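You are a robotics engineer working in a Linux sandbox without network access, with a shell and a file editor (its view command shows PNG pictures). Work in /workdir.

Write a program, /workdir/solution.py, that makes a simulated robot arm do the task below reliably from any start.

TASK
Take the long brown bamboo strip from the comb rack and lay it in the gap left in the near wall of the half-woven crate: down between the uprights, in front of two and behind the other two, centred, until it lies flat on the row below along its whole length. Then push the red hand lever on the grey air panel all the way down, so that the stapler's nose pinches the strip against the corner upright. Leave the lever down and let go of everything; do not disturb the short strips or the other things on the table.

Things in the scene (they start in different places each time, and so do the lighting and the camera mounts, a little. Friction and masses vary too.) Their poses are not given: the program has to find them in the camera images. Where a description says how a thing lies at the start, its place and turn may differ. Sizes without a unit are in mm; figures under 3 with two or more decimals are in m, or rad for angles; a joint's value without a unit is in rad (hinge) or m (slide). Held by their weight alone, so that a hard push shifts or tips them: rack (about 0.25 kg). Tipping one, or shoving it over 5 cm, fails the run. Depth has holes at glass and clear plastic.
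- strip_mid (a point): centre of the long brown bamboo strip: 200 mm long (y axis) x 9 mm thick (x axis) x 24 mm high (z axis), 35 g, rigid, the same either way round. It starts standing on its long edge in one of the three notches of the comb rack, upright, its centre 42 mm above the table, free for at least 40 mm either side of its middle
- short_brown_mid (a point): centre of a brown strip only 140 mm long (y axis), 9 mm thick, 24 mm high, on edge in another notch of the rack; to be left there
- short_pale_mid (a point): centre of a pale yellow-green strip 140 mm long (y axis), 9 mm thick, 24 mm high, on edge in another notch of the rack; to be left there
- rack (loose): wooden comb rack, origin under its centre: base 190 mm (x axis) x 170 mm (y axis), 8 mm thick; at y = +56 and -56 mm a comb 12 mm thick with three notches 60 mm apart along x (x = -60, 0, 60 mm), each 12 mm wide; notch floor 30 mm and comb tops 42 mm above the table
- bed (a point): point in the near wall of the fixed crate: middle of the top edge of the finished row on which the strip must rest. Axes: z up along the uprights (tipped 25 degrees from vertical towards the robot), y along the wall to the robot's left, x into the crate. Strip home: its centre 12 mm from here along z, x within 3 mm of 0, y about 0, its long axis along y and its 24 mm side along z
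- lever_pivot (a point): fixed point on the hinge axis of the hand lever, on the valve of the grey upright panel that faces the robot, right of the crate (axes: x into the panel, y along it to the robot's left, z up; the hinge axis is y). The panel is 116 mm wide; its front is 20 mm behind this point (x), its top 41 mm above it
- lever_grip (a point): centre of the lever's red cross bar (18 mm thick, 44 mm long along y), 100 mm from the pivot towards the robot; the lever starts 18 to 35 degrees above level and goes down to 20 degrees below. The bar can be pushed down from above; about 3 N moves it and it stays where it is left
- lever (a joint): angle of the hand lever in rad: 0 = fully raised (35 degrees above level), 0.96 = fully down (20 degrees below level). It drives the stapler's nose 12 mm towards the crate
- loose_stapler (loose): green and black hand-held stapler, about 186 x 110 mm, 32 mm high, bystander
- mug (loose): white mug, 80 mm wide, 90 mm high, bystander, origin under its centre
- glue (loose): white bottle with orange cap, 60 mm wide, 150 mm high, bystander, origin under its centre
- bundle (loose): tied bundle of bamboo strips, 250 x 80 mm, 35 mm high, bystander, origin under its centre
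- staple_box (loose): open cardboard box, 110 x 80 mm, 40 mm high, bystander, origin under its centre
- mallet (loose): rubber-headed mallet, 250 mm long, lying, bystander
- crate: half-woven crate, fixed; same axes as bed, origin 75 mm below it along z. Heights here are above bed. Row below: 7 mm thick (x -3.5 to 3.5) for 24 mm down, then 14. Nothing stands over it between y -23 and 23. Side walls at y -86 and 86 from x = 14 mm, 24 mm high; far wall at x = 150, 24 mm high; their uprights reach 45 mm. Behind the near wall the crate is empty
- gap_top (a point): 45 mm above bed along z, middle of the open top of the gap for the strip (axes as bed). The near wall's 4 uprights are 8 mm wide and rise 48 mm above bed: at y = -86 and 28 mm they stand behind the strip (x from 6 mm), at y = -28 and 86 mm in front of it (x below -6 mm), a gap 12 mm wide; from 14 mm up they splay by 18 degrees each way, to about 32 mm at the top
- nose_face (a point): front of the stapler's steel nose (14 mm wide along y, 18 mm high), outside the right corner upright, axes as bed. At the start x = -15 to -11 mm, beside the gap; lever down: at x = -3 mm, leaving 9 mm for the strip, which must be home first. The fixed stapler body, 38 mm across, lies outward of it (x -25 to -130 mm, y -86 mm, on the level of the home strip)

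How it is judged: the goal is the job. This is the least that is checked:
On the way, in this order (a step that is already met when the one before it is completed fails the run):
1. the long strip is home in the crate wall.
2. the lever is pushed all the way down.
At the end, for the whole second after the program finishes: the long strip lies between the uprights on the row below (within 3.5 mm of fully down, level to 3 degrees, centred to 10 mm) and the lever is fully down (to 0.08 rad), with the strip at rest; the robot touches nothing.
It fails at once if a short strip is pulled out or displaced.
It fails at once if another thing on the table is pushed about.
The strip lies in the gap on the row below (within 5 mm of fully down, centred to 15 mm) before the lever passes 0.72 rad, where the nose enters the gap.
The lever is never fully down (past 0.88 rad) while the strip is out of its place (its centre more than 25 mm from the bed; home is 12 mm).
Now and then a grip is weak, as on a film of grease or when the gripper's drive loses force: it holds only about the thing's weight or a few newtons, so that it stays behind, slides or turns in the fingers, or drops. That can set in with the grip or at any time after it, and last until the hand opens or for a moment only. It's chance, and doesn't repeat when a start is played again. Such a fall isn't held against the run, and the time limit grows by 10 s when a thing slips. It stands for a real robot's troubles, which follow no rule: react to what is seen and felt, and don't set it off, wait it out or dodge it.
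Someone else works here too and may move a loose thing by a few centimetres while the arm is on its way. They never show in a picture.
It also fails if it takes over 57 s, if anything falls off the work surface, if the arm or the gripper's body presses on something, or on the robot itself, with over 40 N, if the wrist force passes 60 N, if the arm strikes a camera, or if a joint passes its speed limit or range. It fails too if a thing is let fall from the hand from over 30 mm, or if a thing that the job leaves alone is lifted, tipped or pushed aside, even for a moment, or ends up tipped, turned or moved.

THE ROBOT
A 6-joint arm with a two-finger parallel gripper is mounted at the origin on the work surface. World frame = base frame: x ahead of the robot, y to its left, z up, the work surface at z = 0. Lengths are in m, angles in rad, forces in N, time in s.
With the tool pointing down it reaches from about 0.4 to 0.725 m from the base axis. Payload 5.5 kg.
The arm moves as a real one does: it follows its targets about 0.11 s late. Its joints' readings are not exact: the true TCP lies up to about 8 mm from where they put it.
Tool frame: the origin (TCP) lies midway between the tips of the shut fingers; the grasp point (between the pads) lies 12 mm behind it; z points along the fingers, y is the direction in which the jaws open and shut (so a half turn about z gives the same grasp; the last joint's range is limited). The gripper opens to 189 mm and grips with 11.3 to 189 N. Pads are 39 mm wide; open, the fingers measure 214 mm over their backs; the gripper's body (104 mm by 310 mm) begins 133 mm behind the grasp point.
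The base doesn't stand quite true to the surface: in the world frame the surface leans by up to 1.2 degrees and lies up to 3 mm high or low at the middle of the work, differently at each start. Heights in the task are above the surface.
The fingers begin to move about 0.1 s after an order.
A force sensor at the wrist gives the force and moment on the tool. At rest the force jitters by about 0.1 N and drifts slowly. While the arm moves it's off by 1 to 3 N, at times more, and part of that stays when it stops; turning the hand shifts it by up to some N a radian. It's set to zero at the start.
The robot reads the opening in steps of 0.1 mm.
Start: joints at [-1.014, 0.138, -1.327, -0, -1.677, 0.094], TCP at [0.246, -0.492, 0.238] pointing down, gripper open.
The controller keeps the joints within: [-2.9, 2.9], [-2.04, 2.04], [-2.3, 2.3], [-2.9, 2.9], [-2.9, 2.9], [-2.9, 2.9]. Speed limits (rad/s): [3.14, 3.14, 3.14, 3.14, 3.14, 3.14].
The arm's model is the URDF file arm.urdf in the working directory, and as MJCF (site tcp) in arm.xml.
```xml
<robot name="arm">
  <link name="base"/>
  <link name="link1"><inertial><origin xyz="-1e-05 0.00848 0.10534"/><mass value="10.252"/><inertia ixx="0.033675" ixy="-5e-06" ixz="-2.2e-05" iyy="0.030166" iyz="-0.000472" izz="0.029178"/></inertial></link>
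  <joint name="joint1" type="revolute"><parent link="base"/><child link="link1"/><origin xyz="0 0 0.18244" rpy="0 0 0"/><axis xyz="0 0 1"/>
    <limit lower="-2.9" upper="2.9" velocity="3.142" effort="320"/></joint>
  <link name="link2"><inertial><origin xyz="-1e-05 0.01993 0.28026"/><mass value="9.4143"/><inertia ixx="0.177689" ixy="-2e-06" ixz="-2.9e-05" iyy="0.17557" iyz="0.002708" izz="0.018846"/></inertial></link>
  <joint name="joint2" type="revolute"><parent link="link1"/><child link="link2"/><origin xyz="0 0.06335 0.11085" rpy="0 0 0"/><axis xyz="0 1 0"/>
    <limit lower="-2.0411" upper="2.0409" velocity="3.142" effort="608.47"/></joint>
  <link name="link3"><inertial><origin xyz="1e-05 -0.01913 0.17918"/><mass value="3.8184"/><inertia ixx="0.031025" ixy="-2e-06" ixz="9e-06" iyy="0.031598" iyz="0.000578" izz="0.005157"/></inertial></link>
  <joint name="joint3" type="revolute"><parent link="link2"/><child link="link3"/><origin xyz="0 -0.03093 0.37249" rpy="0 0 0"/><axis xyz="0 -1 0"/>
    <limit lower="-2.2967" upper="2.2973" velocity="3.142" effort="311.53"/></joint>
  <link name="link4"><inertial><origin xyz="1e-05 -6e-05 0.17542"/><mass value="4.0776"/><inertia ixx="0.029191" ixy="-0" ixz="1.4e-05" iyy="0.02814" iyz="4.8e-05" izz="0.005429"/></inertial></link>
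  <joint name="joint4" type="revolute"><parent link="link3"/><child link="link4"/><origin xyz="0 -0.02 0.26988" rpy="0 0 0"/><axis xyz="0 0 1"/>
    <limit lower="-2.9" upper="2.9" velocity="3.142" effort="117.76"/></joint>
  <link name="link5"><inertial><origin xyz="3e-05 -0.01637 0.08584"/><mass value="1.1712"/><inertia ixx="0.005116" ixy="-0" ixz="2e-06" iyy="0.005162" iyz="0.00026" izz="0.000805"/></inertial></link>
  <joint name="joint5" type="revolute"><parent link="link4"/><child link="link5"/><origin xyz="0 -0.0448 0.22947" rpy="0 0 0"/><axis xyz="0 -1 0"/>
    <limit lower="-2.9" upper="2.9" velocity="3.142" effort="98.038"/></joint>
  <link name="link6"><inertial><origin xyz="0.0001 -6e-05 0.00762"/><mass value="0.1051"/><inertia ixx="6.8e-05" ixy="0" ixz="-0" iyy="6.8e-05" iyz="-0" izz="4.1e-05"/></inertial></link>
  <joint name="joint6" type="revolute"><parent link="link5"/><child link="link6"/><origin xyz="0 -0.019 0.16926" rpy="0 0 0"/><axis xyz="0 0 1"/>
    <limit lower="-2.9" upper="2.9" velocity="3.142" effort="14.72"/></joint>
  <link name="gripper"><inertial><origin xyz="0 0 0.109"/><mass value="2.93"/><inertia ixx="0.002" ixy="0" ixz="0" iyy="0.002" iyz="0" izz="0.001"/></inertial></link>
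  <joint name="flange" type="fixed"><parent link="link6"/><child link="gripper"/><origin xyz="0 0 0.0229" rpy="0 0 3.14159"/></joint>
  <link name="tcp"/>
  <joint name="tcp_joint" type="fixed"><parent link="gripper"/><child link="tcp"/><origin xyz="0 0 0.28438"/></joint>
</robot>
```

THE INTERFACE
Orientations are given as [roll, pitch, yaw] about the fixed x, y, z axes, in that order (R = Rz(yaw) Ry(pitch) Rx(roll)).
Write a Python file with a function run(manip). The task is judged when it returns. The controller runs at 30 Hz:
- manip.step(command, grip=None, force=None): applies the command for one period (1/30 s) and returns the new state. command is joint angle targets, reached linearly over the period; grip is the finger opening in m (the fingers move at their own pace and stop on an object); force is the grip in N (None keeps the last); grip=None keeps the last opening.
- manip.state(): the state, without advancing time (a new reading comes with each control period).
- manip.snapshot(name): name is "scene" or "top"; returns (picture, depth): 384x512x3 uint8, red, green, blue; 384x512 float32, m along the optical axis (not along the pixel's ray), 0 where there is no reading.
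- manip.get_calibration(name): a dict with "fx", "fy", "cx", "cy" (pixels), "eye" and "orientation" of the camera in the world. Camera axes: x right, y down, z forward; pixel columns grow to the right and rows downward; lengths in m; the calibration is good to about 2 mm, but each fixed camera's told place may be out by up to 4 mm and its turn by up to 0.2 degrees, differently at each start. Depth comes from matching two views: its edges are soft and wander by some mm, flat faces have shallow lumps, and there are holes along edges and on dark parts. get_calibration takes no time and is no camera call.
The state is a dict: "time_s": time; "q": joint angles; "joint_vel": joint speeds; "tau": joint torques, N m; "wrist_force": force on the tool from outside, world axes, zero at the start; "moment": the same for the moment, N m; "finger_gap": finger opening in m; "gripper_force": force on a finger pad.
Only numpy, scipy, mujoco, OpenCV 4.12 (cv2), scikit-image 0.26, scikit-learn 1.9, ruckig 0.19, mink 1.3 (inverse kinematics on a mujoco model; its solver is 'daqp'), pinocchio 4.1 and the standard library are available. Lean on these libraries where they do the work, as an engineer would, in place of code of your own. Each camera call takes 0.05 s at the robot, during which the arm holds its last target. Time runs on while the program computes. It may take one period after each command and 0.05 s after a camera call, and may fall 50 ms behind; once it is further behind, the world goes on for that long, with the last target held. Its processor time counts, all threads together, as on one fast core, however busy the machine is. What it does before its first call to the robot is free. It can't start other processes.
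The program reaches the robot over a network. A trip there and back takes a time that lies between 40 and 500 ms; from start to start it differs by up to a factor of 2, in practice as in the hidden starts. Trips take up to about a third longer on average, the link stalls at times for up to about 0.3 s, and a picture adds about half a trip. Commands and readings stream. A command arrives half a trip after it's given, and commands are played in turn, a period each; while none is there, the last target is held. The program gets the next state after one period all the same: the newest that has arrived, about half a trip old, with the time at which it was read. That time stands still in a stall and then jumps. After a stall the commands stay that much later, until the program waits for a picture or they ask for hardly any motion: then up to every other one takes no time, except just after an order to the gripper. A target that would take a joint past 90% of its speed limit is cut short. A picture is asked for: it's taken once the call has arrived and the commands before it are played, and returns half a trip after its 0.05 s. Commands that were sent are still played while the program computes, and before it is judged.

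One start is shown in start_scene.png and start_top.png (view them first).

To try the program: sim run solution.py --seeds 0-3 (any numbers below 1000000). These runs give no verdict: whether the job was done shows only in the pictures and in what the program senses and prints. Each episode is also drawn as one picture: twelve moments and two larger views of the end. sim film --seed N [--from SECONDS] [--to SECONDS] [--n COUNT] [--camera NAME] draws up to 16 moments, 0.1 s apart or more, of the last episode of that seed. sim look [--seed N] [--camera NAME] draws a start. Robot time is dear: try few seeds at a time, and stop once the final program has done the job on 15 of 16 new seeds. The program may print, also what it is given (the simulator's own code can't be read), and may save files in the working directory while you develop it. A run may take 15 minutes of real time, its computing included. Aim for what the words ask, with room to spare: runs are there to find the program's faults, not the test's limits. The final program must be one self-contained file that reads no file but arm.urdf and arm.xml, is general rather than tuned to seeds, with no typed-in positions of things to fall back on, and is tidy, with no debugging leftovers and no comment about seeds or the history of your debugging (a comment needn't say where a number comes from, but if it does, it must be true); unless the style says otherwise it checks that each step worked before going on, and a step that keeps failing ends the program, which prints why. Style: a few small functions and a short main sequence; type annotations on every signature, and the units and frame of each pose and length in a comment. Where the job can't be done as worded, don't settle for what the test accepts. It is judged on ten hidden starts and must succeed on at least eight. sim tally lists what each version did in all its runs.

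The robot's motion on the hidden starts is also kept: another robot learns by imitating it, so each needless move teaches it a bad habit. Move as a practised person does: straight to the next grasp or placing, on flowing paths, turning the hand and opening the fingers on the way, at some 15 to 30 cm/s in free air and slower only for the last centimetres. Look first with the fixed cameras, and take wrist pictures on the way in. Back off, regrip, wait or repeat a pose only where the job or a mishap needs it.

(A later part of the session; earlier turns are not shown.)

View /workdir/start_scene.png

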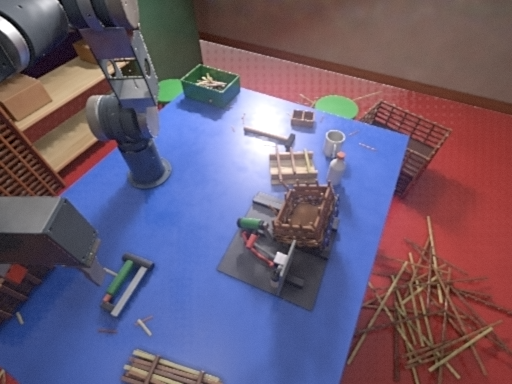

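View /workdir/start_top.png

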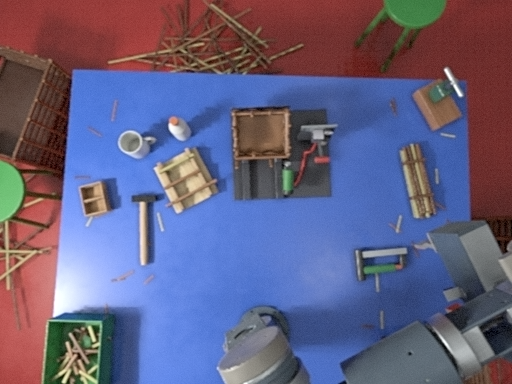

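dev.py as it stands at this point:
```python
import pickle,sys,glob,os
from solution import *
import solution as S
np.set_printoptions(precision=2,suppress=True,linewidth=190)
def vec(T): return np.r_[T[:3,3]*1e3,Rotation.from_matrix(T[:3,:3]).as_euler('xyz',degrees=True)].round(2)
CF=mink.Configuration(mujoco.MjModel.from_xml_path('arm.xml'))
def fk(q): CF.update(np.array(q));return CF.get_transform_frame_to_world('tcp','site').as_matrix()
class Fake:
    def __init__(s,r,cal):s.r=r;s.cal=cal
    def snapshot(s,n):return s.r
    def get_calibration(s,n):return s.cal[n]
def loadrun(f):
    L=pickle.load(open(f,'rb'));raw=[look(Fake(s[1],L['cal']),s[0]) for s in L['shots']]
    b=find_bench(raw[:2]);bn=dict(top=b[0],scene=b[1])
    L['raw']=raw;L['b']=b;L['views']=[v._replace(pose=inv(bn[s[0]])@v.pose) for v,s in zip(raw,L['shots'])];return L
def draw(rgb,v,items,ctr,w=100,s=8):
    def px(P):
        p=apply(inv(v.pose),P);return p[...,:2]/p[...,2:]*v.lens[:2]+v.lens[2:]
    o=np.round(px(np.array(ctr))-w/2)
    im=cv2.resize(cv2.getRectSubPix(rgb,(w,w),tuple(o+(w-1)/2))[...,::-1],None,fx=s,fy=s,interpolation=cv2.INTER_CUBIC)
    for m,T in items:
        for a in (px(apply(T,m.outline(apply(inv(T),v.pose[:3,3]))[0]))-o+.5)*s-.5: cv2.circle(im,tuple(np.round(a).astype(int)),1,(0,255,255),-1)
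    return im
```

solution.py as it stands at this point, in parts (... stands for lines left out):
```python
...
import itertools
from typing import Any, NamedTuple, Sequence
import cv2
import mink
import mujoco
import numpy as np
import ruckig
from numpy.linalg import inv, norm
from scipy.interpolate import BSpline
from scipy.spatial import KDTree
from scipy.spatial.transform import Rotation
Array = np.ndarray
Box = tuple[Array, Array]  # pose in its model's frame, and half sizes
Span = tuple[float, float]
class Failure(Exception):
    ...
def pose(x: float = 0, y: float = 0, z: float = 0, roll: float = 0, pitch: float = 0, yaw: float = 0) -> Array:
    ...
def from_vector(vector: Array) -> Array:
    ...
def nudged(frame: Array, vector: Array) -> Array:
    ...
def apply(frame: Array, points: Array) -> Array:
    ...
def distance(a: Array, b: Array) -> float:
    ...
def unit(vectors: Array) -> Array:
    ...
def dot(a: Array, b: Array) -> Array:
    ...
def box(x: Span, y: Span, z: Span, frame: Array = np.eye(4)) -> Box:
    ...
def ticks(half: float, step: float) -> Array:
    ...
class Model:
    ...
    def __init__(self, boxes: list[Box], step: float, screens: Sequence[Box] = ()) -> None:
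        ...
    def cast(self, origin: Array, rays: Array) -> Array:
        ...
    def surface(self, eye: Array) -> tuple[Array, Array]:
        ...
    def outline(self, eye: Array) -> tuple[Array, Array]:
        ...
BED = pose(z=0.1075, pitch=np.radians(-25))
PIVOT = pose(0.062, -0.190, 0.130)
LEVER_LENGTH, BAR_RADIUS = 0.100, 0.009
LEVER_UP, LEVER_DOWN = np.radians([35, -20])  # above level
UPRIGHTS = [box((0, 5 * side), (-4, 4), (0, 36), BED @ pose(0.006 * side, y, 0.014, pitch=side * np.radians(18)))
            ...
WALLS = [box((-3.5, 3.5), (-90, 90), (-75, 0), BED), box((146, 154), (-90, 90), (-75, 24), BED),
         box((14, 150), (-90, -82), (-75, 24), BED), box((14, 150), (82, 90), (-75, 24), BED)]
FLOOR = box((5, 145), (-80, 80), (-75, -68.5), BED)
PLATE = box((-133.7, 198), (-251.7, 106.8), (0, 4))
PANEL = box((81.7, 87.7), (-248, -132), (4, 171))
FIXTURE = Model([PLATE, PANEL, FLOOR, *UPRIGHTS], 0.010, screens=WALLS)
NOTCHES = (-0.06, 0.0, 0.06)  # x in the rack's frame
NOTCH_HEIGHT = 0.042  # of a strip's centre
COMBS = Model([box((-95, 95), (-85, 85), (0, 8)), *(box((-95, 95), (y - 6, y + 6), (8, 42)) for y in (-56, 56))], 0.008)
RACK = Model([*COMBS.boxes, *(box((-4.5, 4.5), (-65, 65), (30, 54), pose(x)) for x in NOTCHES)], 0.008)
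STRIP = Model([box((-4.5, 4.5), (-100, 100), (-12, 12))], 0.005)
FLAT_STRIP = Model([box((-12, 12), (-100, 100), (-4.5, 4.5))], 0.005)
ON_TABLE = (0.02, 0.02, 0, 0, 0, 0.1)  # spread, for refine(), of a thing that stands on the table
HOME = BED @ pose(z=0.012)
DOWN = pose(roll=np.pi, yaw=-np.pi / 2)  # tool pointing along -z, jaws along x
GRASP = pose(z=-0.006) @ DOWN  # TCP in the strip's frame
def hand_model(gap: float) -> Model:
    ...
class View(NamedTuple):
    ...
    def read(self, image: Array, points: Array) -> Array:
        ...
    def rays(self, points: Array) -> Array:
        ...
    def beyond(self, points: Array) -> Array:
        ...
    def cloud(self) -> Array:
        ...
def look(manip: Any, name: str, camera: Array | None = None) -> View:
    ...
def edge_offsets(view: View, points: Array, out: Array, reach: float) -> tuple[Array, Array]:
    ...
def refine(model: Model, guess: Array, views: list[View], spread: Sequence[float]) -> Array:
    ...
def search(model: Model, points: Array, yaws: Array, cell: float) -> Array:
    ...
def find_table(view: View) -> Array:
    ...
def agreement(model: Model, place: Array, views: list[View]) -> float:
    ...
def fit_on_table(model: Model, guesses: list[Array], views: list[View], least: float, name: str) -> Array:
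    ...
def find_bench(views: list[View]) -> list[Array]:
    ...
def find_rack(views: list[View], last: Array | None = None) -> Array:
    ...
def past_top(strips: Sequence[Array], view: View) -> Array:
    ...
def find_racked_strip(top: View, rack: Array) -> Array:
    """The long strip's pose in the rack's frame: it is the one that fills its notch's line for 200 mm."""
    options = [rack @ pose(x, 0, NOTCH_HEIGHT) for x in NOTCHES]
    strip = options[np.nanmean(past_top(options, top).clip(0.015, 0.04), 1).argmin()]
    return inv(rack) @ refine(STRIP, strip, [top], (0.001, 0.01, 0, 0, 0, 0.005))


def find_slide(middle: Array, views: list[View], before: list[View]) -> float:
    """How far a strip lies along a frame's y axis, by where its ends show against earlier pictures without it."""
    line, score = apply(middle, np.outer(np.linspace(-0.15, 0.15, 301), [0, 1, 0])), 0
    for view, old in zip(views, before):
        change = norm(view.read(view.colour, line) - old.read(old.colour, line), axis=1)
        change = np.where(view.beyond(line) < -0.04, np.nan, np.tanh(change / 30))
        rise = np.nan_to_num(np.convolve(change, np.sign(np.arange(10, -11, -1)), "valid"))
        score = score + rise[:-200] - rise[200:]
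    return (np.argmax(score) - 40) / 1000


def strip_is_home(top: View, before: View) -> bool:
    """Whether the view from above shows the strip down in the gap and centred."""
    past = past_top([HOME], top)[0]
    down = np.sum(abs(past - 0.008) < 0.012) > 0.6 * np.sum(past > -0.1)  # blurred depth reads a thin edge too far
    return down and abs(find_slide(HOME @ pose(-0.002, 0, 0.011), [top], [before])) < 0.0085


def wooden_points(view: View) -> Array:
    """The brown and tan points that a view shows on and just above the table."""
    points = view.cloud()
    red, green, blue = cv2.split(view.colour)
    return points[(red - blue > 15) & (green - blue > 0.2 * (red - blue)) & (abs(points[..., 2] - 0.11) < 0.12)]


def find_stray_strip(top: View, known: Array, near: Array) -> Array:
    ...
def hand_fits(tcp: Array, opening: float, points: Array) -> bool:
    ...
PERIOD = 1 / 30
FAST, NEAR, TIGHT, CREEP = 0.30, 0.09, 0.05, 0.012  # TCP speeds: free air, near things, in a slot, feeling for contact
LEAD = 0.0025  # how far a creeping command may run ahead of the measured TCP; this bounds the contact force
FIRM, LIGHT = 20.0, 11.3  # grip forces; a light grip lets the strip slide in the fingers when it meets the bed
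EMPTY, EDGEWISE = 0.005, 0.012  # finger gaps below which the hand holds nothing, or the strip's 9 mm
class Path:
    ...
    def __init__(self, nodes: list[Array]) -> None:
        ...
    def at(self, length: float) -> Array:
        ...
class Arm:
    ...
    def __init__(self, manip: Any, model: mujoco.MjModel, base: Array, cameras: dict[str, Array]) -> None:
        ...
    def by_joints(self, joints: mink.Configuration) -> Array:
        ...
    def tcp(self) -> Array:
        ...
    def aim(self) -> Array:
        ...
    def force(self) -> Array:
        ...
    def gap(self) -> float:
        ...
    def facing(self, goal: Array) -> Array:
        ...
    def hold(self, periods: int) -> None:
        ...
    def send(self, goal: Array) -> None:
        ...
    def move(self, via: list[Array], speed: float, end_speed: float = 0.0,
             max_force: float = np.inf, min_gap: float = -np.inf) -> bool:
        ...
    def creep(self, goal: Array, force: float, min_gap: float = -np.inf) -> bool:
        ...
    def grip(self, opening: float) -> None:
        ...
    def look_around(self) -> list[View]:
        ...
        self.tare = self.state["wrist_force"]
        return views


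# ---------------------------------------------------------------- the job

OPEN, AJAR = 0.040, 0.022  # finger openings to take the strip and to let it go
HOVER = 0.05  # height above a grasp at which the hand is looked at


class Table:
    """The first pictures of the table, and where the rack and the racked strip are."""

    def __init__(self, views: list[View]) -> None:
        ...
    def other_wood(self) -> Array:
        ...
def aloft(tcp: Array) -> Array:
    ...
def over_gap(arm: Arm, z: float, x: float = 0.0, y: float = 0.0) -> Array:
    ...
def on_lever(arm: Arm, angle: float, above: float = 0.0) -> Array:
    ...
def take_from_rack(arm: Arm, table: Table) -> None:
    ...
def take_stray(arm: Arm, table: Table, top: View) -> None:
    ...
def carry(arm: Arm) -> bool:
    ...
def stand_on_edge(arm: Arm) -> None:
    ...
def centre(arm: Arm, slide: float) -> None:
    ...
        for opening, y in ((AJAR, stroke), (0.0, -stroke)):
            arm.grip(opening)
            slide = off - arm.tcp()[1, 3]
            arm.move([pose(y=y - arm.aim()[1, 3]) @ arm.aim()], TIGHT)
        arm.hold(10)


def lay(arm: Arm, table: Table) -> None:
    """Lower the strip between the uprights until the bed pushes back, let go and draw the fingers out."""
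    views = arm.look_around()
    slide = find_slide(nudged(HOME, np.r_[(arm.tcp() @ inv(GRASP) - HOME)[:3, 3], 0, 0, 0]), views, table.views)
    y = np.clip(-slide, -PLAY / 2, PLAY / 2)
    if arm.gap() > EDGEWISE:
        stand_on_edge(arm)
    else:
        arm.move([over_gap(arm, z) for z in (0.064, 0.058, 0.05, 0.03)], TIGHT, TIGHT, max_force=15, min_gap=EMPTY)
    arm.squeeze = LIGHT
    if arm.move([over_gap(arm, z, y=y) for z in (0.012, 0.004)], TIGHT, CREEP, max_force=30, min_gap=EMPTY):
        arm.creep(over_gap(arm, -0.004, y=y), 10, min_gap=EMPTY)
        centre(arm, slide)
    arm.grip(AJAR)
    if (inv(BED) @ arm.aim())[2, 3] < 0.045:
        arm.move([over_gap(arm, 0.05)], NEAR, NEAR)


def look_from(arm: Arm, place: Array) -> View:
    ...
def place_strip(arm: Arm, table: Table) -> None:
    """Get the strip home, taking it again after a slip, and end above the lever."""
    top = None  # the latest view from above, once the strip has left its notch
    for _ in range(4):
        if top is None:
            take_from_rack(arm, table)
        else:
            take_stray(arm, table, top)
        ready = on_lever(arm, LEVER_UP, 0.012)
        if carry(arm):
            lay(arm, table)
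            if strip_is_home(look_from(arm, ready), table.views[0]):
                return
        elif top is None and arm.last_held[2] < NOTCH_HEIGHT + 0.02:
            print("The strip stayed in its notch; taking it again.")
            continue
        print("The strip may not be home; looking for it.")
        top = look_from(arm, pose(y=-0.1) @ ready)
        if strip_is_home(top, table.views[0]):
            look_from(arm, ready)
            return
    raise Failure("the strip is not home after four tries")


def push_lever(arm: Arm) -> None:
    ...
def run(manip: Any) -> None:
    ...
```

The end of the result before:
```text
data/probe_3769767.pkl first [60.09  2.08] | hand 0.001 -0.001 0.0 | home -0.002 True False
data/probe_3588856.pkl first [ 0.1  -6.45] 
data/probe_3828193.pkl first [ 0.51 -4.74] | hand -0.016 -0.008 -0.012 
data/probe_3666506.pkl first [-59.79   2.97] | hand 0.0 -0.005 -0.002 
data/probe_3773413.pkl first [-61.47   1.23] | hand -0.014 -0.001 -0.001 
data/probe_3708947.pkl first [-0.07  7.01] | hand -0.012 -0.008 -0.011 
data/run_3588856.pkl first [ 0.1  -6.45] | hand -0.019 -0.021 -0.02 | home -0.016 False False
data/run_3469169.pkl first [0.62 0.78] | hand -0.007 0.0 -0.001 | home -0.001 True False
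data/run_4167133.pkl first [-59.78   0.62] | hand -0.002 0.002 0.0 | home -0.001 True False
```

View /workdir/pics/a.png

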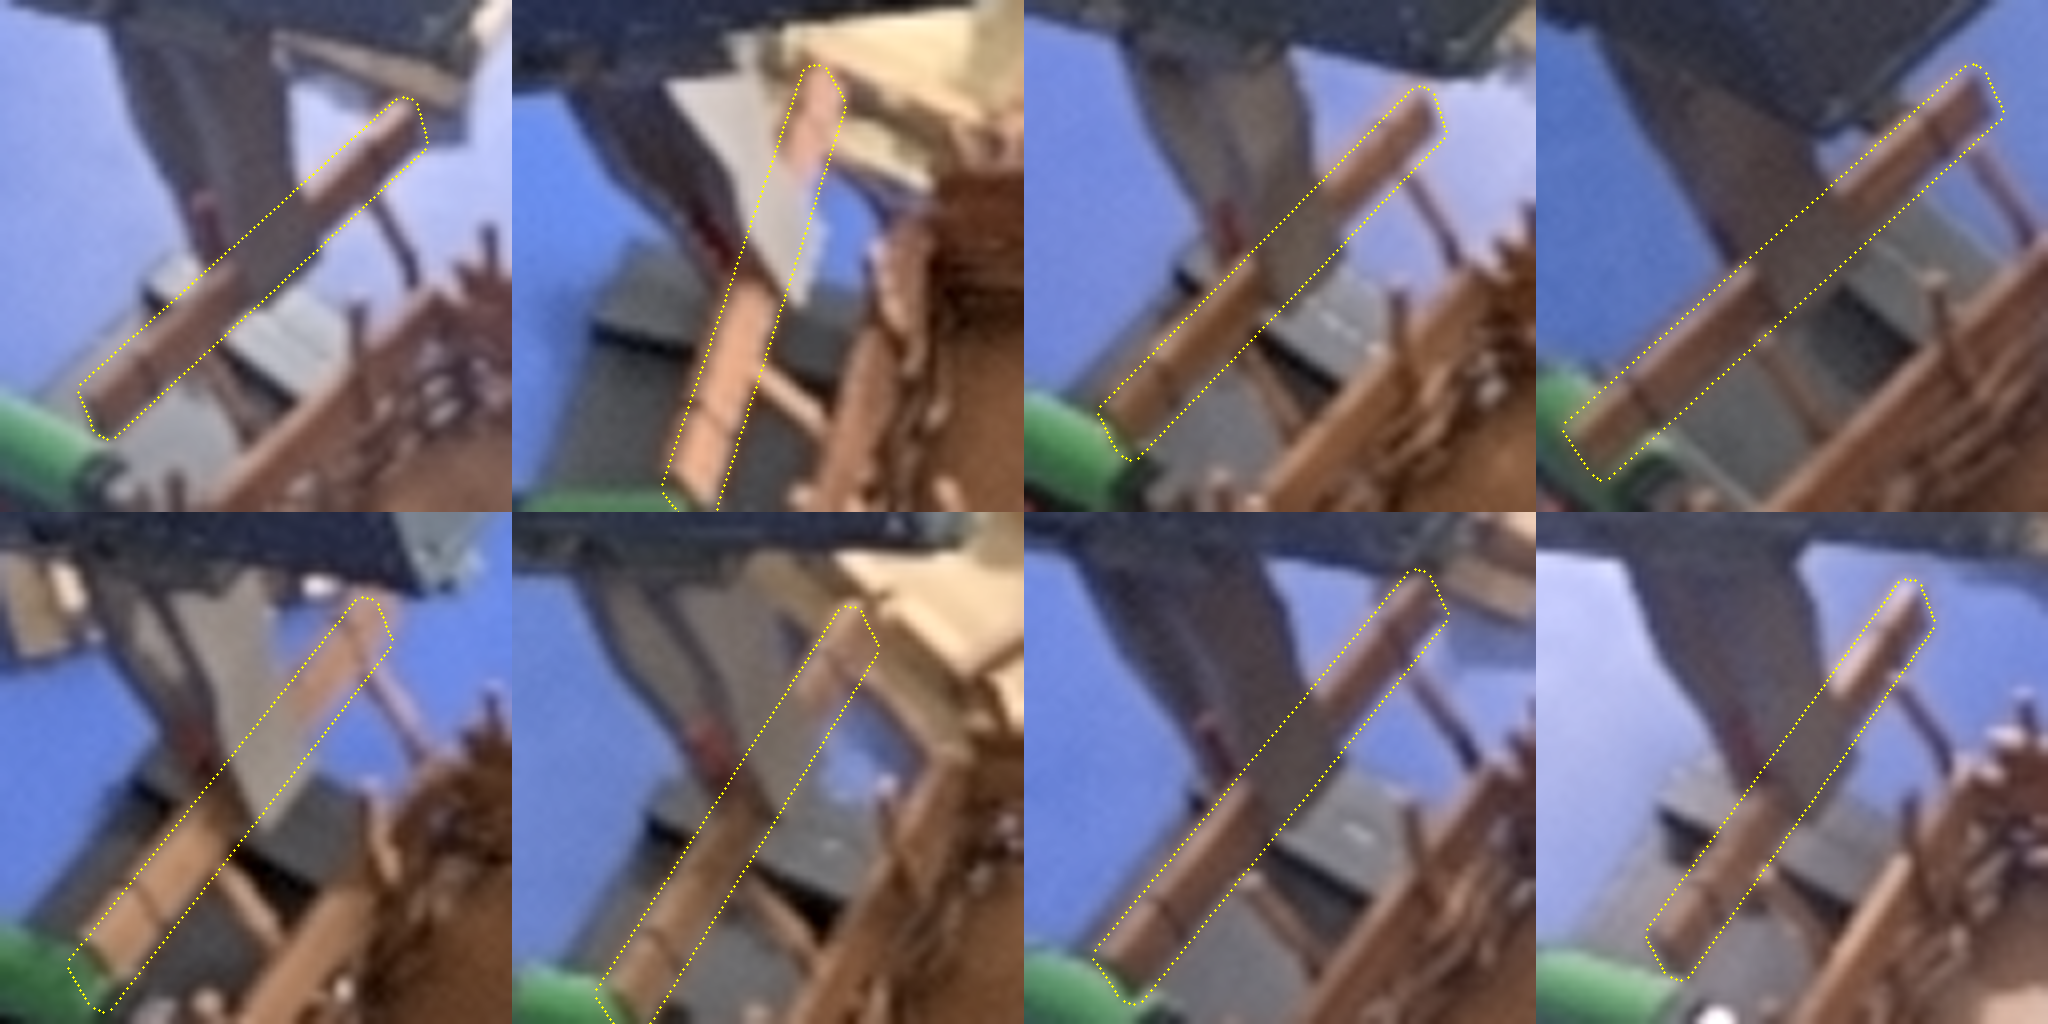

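```bash
cd /workdir; cat > t12.py <<'E'
from dev import *
def slide(strip,views,before,mode):
    ys=np.arange(-.15,.1505,.001);line=apply(strip,np.outer(ys,[0,1,0]));score=0
    for v,o in zip(views,before):
        side=unit(np.cross(v.rays(line),strip[:3,1]));P=line[:,None]+side[:,None]*np.array([-.002,.002,-.018,.018])[:,None]
        def wood(v):
            r,g,b=v.read(v.colour,P).T;return np.minimum(r-g,g-b+10)
        if mode==0:f=[.5,.5,-.5,-.5]@wood(v)
        if mode==1:f=[.5,.5,-.5,-.5]@(wood(v)-wood(o))
        if mode==2:f=[.5,.5,0,0]@(wood(v)-wood(o))
        if mode==3:f=[.5,.5,0,0]@wood(v)
        if mode==4:f=[.5,.5,0,0]@(wood(v).clip(-15,35))
        f[v.beyond(line)<-.04]=np.nan
        step=np.nan_to_num(np.convolve(f,np.sign(np.arange(7,-8,-1))/7,'valid'))
        score=score+step[:-200]-step[200:]
    k=score.argmax();o=score.copy();o[max(0,k-8):k+9]=-99
    return '%3d(%2d/%2d)'%(k-43,score[k],o.max())
rows=[]
def rect(L,k,T):
    v=L['views'][k];line=apply(T,np.outer(np.arange(.13,-.13,-.0004),[0,1,0]));side=unit(np.cross(v.rays(line),T[:3,1]))
    im=v.read(L['shots'][k][1][0].astype('f4'),line[None]+side[None]*np.arange(-.025,.025,.0004)[:,None,None]).clip(0,255).astype('u1')[...,::-1].copy()
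    for y in(-110,-100,-90,-70,70,90,100,110): im[::3 if abs(y)==100 else 12,int((130-y)*2.5)]=0,255,255
    return im
for f in sorted(sum([glob.glob(a) for a in sys.argv[1:]],[]),key=os.path.getmtime):
    L=loadrun(f);V=L['views'];k=3 if 'probe' in f else 4
    if len(V)<=k: continue
    told=inv(L['b'][0])@fk(L['shots'][k+1][2]['q']);T=refine(hand_model(.009),told,V[k:k+2],[.01]*6)@inv(GRASP)
    print(f[5:],*[slide(T,V[k:k+2],V,m) for m in range(5)],end=' | ');r=[rect(L,k,T),rect(L,k+1,T)]
    if len(V)>k+2: H=HOME@pose(-.002,0,.011);print(*[slide(H,V[k+2:k+3],V,m) for m in range(5)],end='');r.append(rect(L,k+2,H))
    else:r.append(r[0]*0)
    print();rows.append(np.hstack(r))
cv2.imwrite('pics/a.png',np.vstack(rows))
E
python3 t12.py 'data/run_*' 'data/probe_*'
```

View /workdir/pics/a.png

```text
probe_3769767.pkl  -3(65/19)  -1(53/21)  -1(56/23)  -5(84/46)  -6(55/19) |  -2(14/ 5)  -2(19/ 5)  -1(17/ 7)  -4(55/29)  -9(40/15)
probe_3828193.pkl  -9(36/11) -13(32/22) -12(34/32)  -9(51/41)  -8(49/15) | 
probe_3666506.pkl  -2(69/29)  -4(52/31)  -4(51/30)  -2(107/54)  -2(81/23) | 
probe_3773413.pkl  -2(61/15)  -3(71/37)  -3(83/40)  -1(69/25)  -2(43/17) | 
probe_3708947.pkl  -2(56/25)  -3(55/33)  -4(46/31)  -2(73/43)  -1(65/29) | 
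run_3588856.pkl -16(31/16) -19(51/14) -19(57/23) -17(47/30) -13(39/20) | -18(14/ 8) -16(13/ 9) -16(16/10)  12(23/16)  -6(16/13)
run_3469169.pkl   0(58/22)   0(35/26)  -1(42/30)  -2(57/39)   3(47/16) |  -1( 9/ 4)   0(13/ 6)  -1(14/ 4)   6(42/29)   1(35/17)
run_4167133.pkl  -2(57/36)   0(47/29)   1(47/26)  -2(82/52)  -4(68/15) |   1(11/ 5)  -1(14/ 4)  -1(13/ 3)   0(46/25)  -4(35/11)
```

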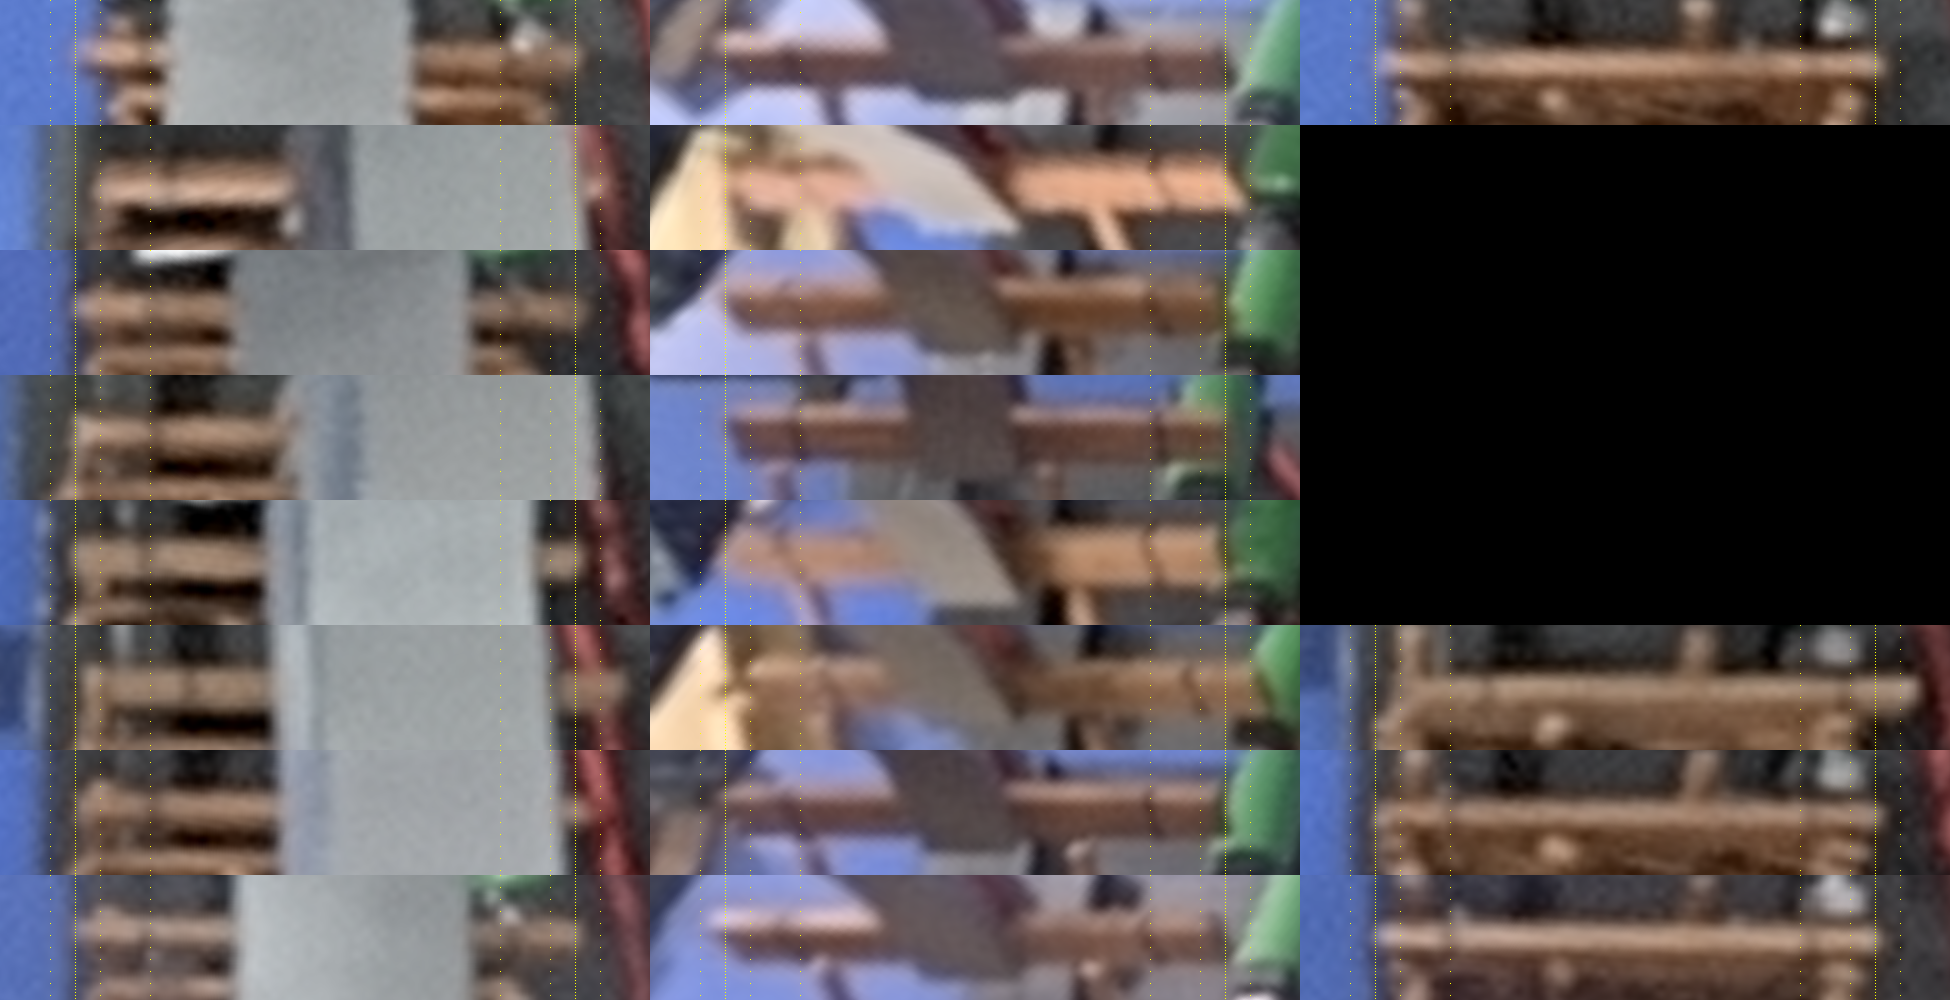

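```bash
cd /workdir; python3 - <<'E'
s=open('solution.py').read()
a=s.index('def find_slide');b=s.index('def wooden_points')
s=s[:a]+'''def find_slide(middle: Array, views: list[View]) -> float:
    """How far a strip lies along a frame's y axis, by the ends of the brown ridge that it makes in the pictures."""
    line, score = apply(middle, np.outer(np.linspace(-0.15, 0.15, 301), [0, 1, 0])), 0
    for view in views:
        across = unit(np.cross(view.rays(line), middle[:3, 1]))[:, None] * [[-0.002], [0.002], [-0.018], [0.018]]
        red, green, blue = view.read(view.colour, line[:, None] + across).T
        ridge = [1, 1, -1, -1] @ np.minimum(red - green, green - blue + 10)
        ridge[view.beyond(line) < -0.04] = np.nan
        rise = np.nan_to_num(np.convolve(ridge, np.sign(np.arange(7, -8, -1)), "valid"))
        score = score + rise[:-200] - rise[200:]
    return (np.argmax(score) - len(score) // 2) / 1000


def strip_is_home(top: View, first: View) -> bool:
    """Whether the view from above shows the strip down in the gap and centred; `first` shows the gap empty."""
    past = past_top([HOME], top)[0]
    down = np.sum(abs(past - 0.008) < 0.012) > 0.6 * np.sum(past > -0.1)  # blurred depth reads a thin edge too far
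    change = top._replace(colour=top.colour - first.colour)
    return down and abs(find_slide(HOME @ pose(-0.002, 0, 0.011), [change])) < 0.0085


'''+s[b:]
s=s.replace("slide = find_slide(nudged(HOME, np.r_[(arm.tcp() @ inv(GRASP) - HOME)[:3, 3], 0, 0, 0]), views, table.views)","slide = find_slide(pose(*(arm.tcp() @ inv(GRASP))[:3, 3]), views)").replace("def lay(arm: Arm, table: Table)","def lay(arm: Arm)").replace("lay(arm, table)","lay(arm)")
s=s.replace("HOVER = 0.05 ","PLAY = 0.0035  # how far the fingers may move to either side between the middle uprights\nHOVER = 0.05 ")
open('solution.py','w').write(s)
r=open('rec_tail.py').read()
r=r.replace("_run=run","""def _vec(T): return np.r_[T[:3,3]*1e3,Rotation.from_matrix(T[:3,:3]).as_euler('xyz',degrees=True)].round(1)
def _spy(n,fmt):
    f=globals()[n]
    def g(*a,**k):
        r=f(*a,**k);print(' ',n,fmt(r));return r
    globals()[n]=g
for _n in('find_rack','find_racked_strip','find_stray_strip'):_spy(_n,_vec)
for _n in('find_slide','strip_is_home','hand_fits'):_spy(_n,str)
_creep=Arm.creep;_move=Arm.move
def _c(s,goal,*a,**k):
    t=s.state['time_s'];r=_creep(s,goal,*a,**k);print('  creep',r,'%.1f-%.1f'%(t,s.state['time_s']),_vec(inv(goal)@s.tcp())[:3],s.force().round(1),round(s.gap(),4));return r
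def _m(s,*a,**k):
    r=_move(s,*a,**k)
    if not r:print('  move cut',s.state['time_s'],_vec(s.tcp())[:3],s.force().round(1),round(s.gap(),4))
    return r
Arm.creep=_c;Arm.move=_m
_run=run""")
open('rec_tail.py','w').write(r)
E
cat solution.py rec_tail.py > rec.py; sim run rec.py --seeds 1,3,8
```

```text
seed 1: ran (20.73 s, 0.6 s of it while the program computed)
  peaks (forces smoothed over 0.04 s; joint_speed as a share of its limit): {'wrist_N': 23.83, 'joint_speed': 0.44}
  printed:
      find_rack [-11.1 260.2   0.    0.   -0.  -12.6]
      find_racked_strip [ 0.5 -4.7 42.   0.   0.  -0.1]
      find_rack [ -9.6 260.8   0.    0.   -0.  -13.8]
      find_slide -0.008
      creep True 10.5-11.3 [-0.1 -0.  -4.3] [-13.3   2.3  22. ] 0.0089
      find_slide 0.005
      strip_is_home True
      creep True 17.1-18.6 [ 0.4  0.6 -5.6] [ 0.1 -1.7 12.8] 0.0005
    Done: the strip is home and the lever is down.
    data/run_3828193.pkl
seed 3: ran (17.77 s, 0.57 s of it while the program computed)
  peaks (forces smoothed over 0.04 s; joint_speed as a share of its limit): {'wrist_N': 27.7, 'joint_speed': 0.4}
  printed:
      find_rack [-53.1 256.    0.    0.    0.  -23.3]
      find_racked_strip [ 0.1 -6.5 42.  -0.   0.   0. ]
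      find_rack [-53.6 255.4   0.   -0.    0.  -23.4]
      find_slide 0.0
      creep True 10.1-10.3 [ 0.2  0.1 -9.1] [-13.6   0.   19.7] 0.0089
      find_slide 0.003
      strip_is_home True
      creep True 14.2-15.7 [-0.   0.2 -4.8] [ 2.3  0.8 15. ] 0.0005
    Done: the strip is home and the lever is down.
    data/run_3588856.pkl
seed 8: ran (22.69 s, 0.71 s of it while the program computed)
  peaks (forces smoothed over 0.04 s; joint_speed as a share of its limit): {'wrist_N': 27.41, 'joint_speed': 0.39}
  printed:
      find_rack [-48.5 261.3   0.    0.    0.  -21.9]
      find_racked_strip [-0.  -0.4 42.  -0.   0.   0.1]
      find_rack [-49.6 259.6   0.    0.    0.  -21.6]
      find_slide 0.002
      creep True 10.8-11.9 [-0.2 -0.2 -3.8] [-13.    2.1  22.4] 0.0089
      strip_is_home False
    The strip may not be home; looking for it.
      find_slide 0.002
      strip_is_home True
      creep True 19.1-20.4 [ 0.3  0.7 -5.3] [ 0.9  0.7 14.8] 0.0005
    Done: the strip is home and the lever is down.
    data/run_4013742.pkl
seed 1 drawn, picture: /workdir/pics/film_22_1.png
seed 3 drawn, picture: /workdir/pics/film_22_3.png
seed 8 drawn, picture: /workdir/pics/film_22_8.png
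3 run
```

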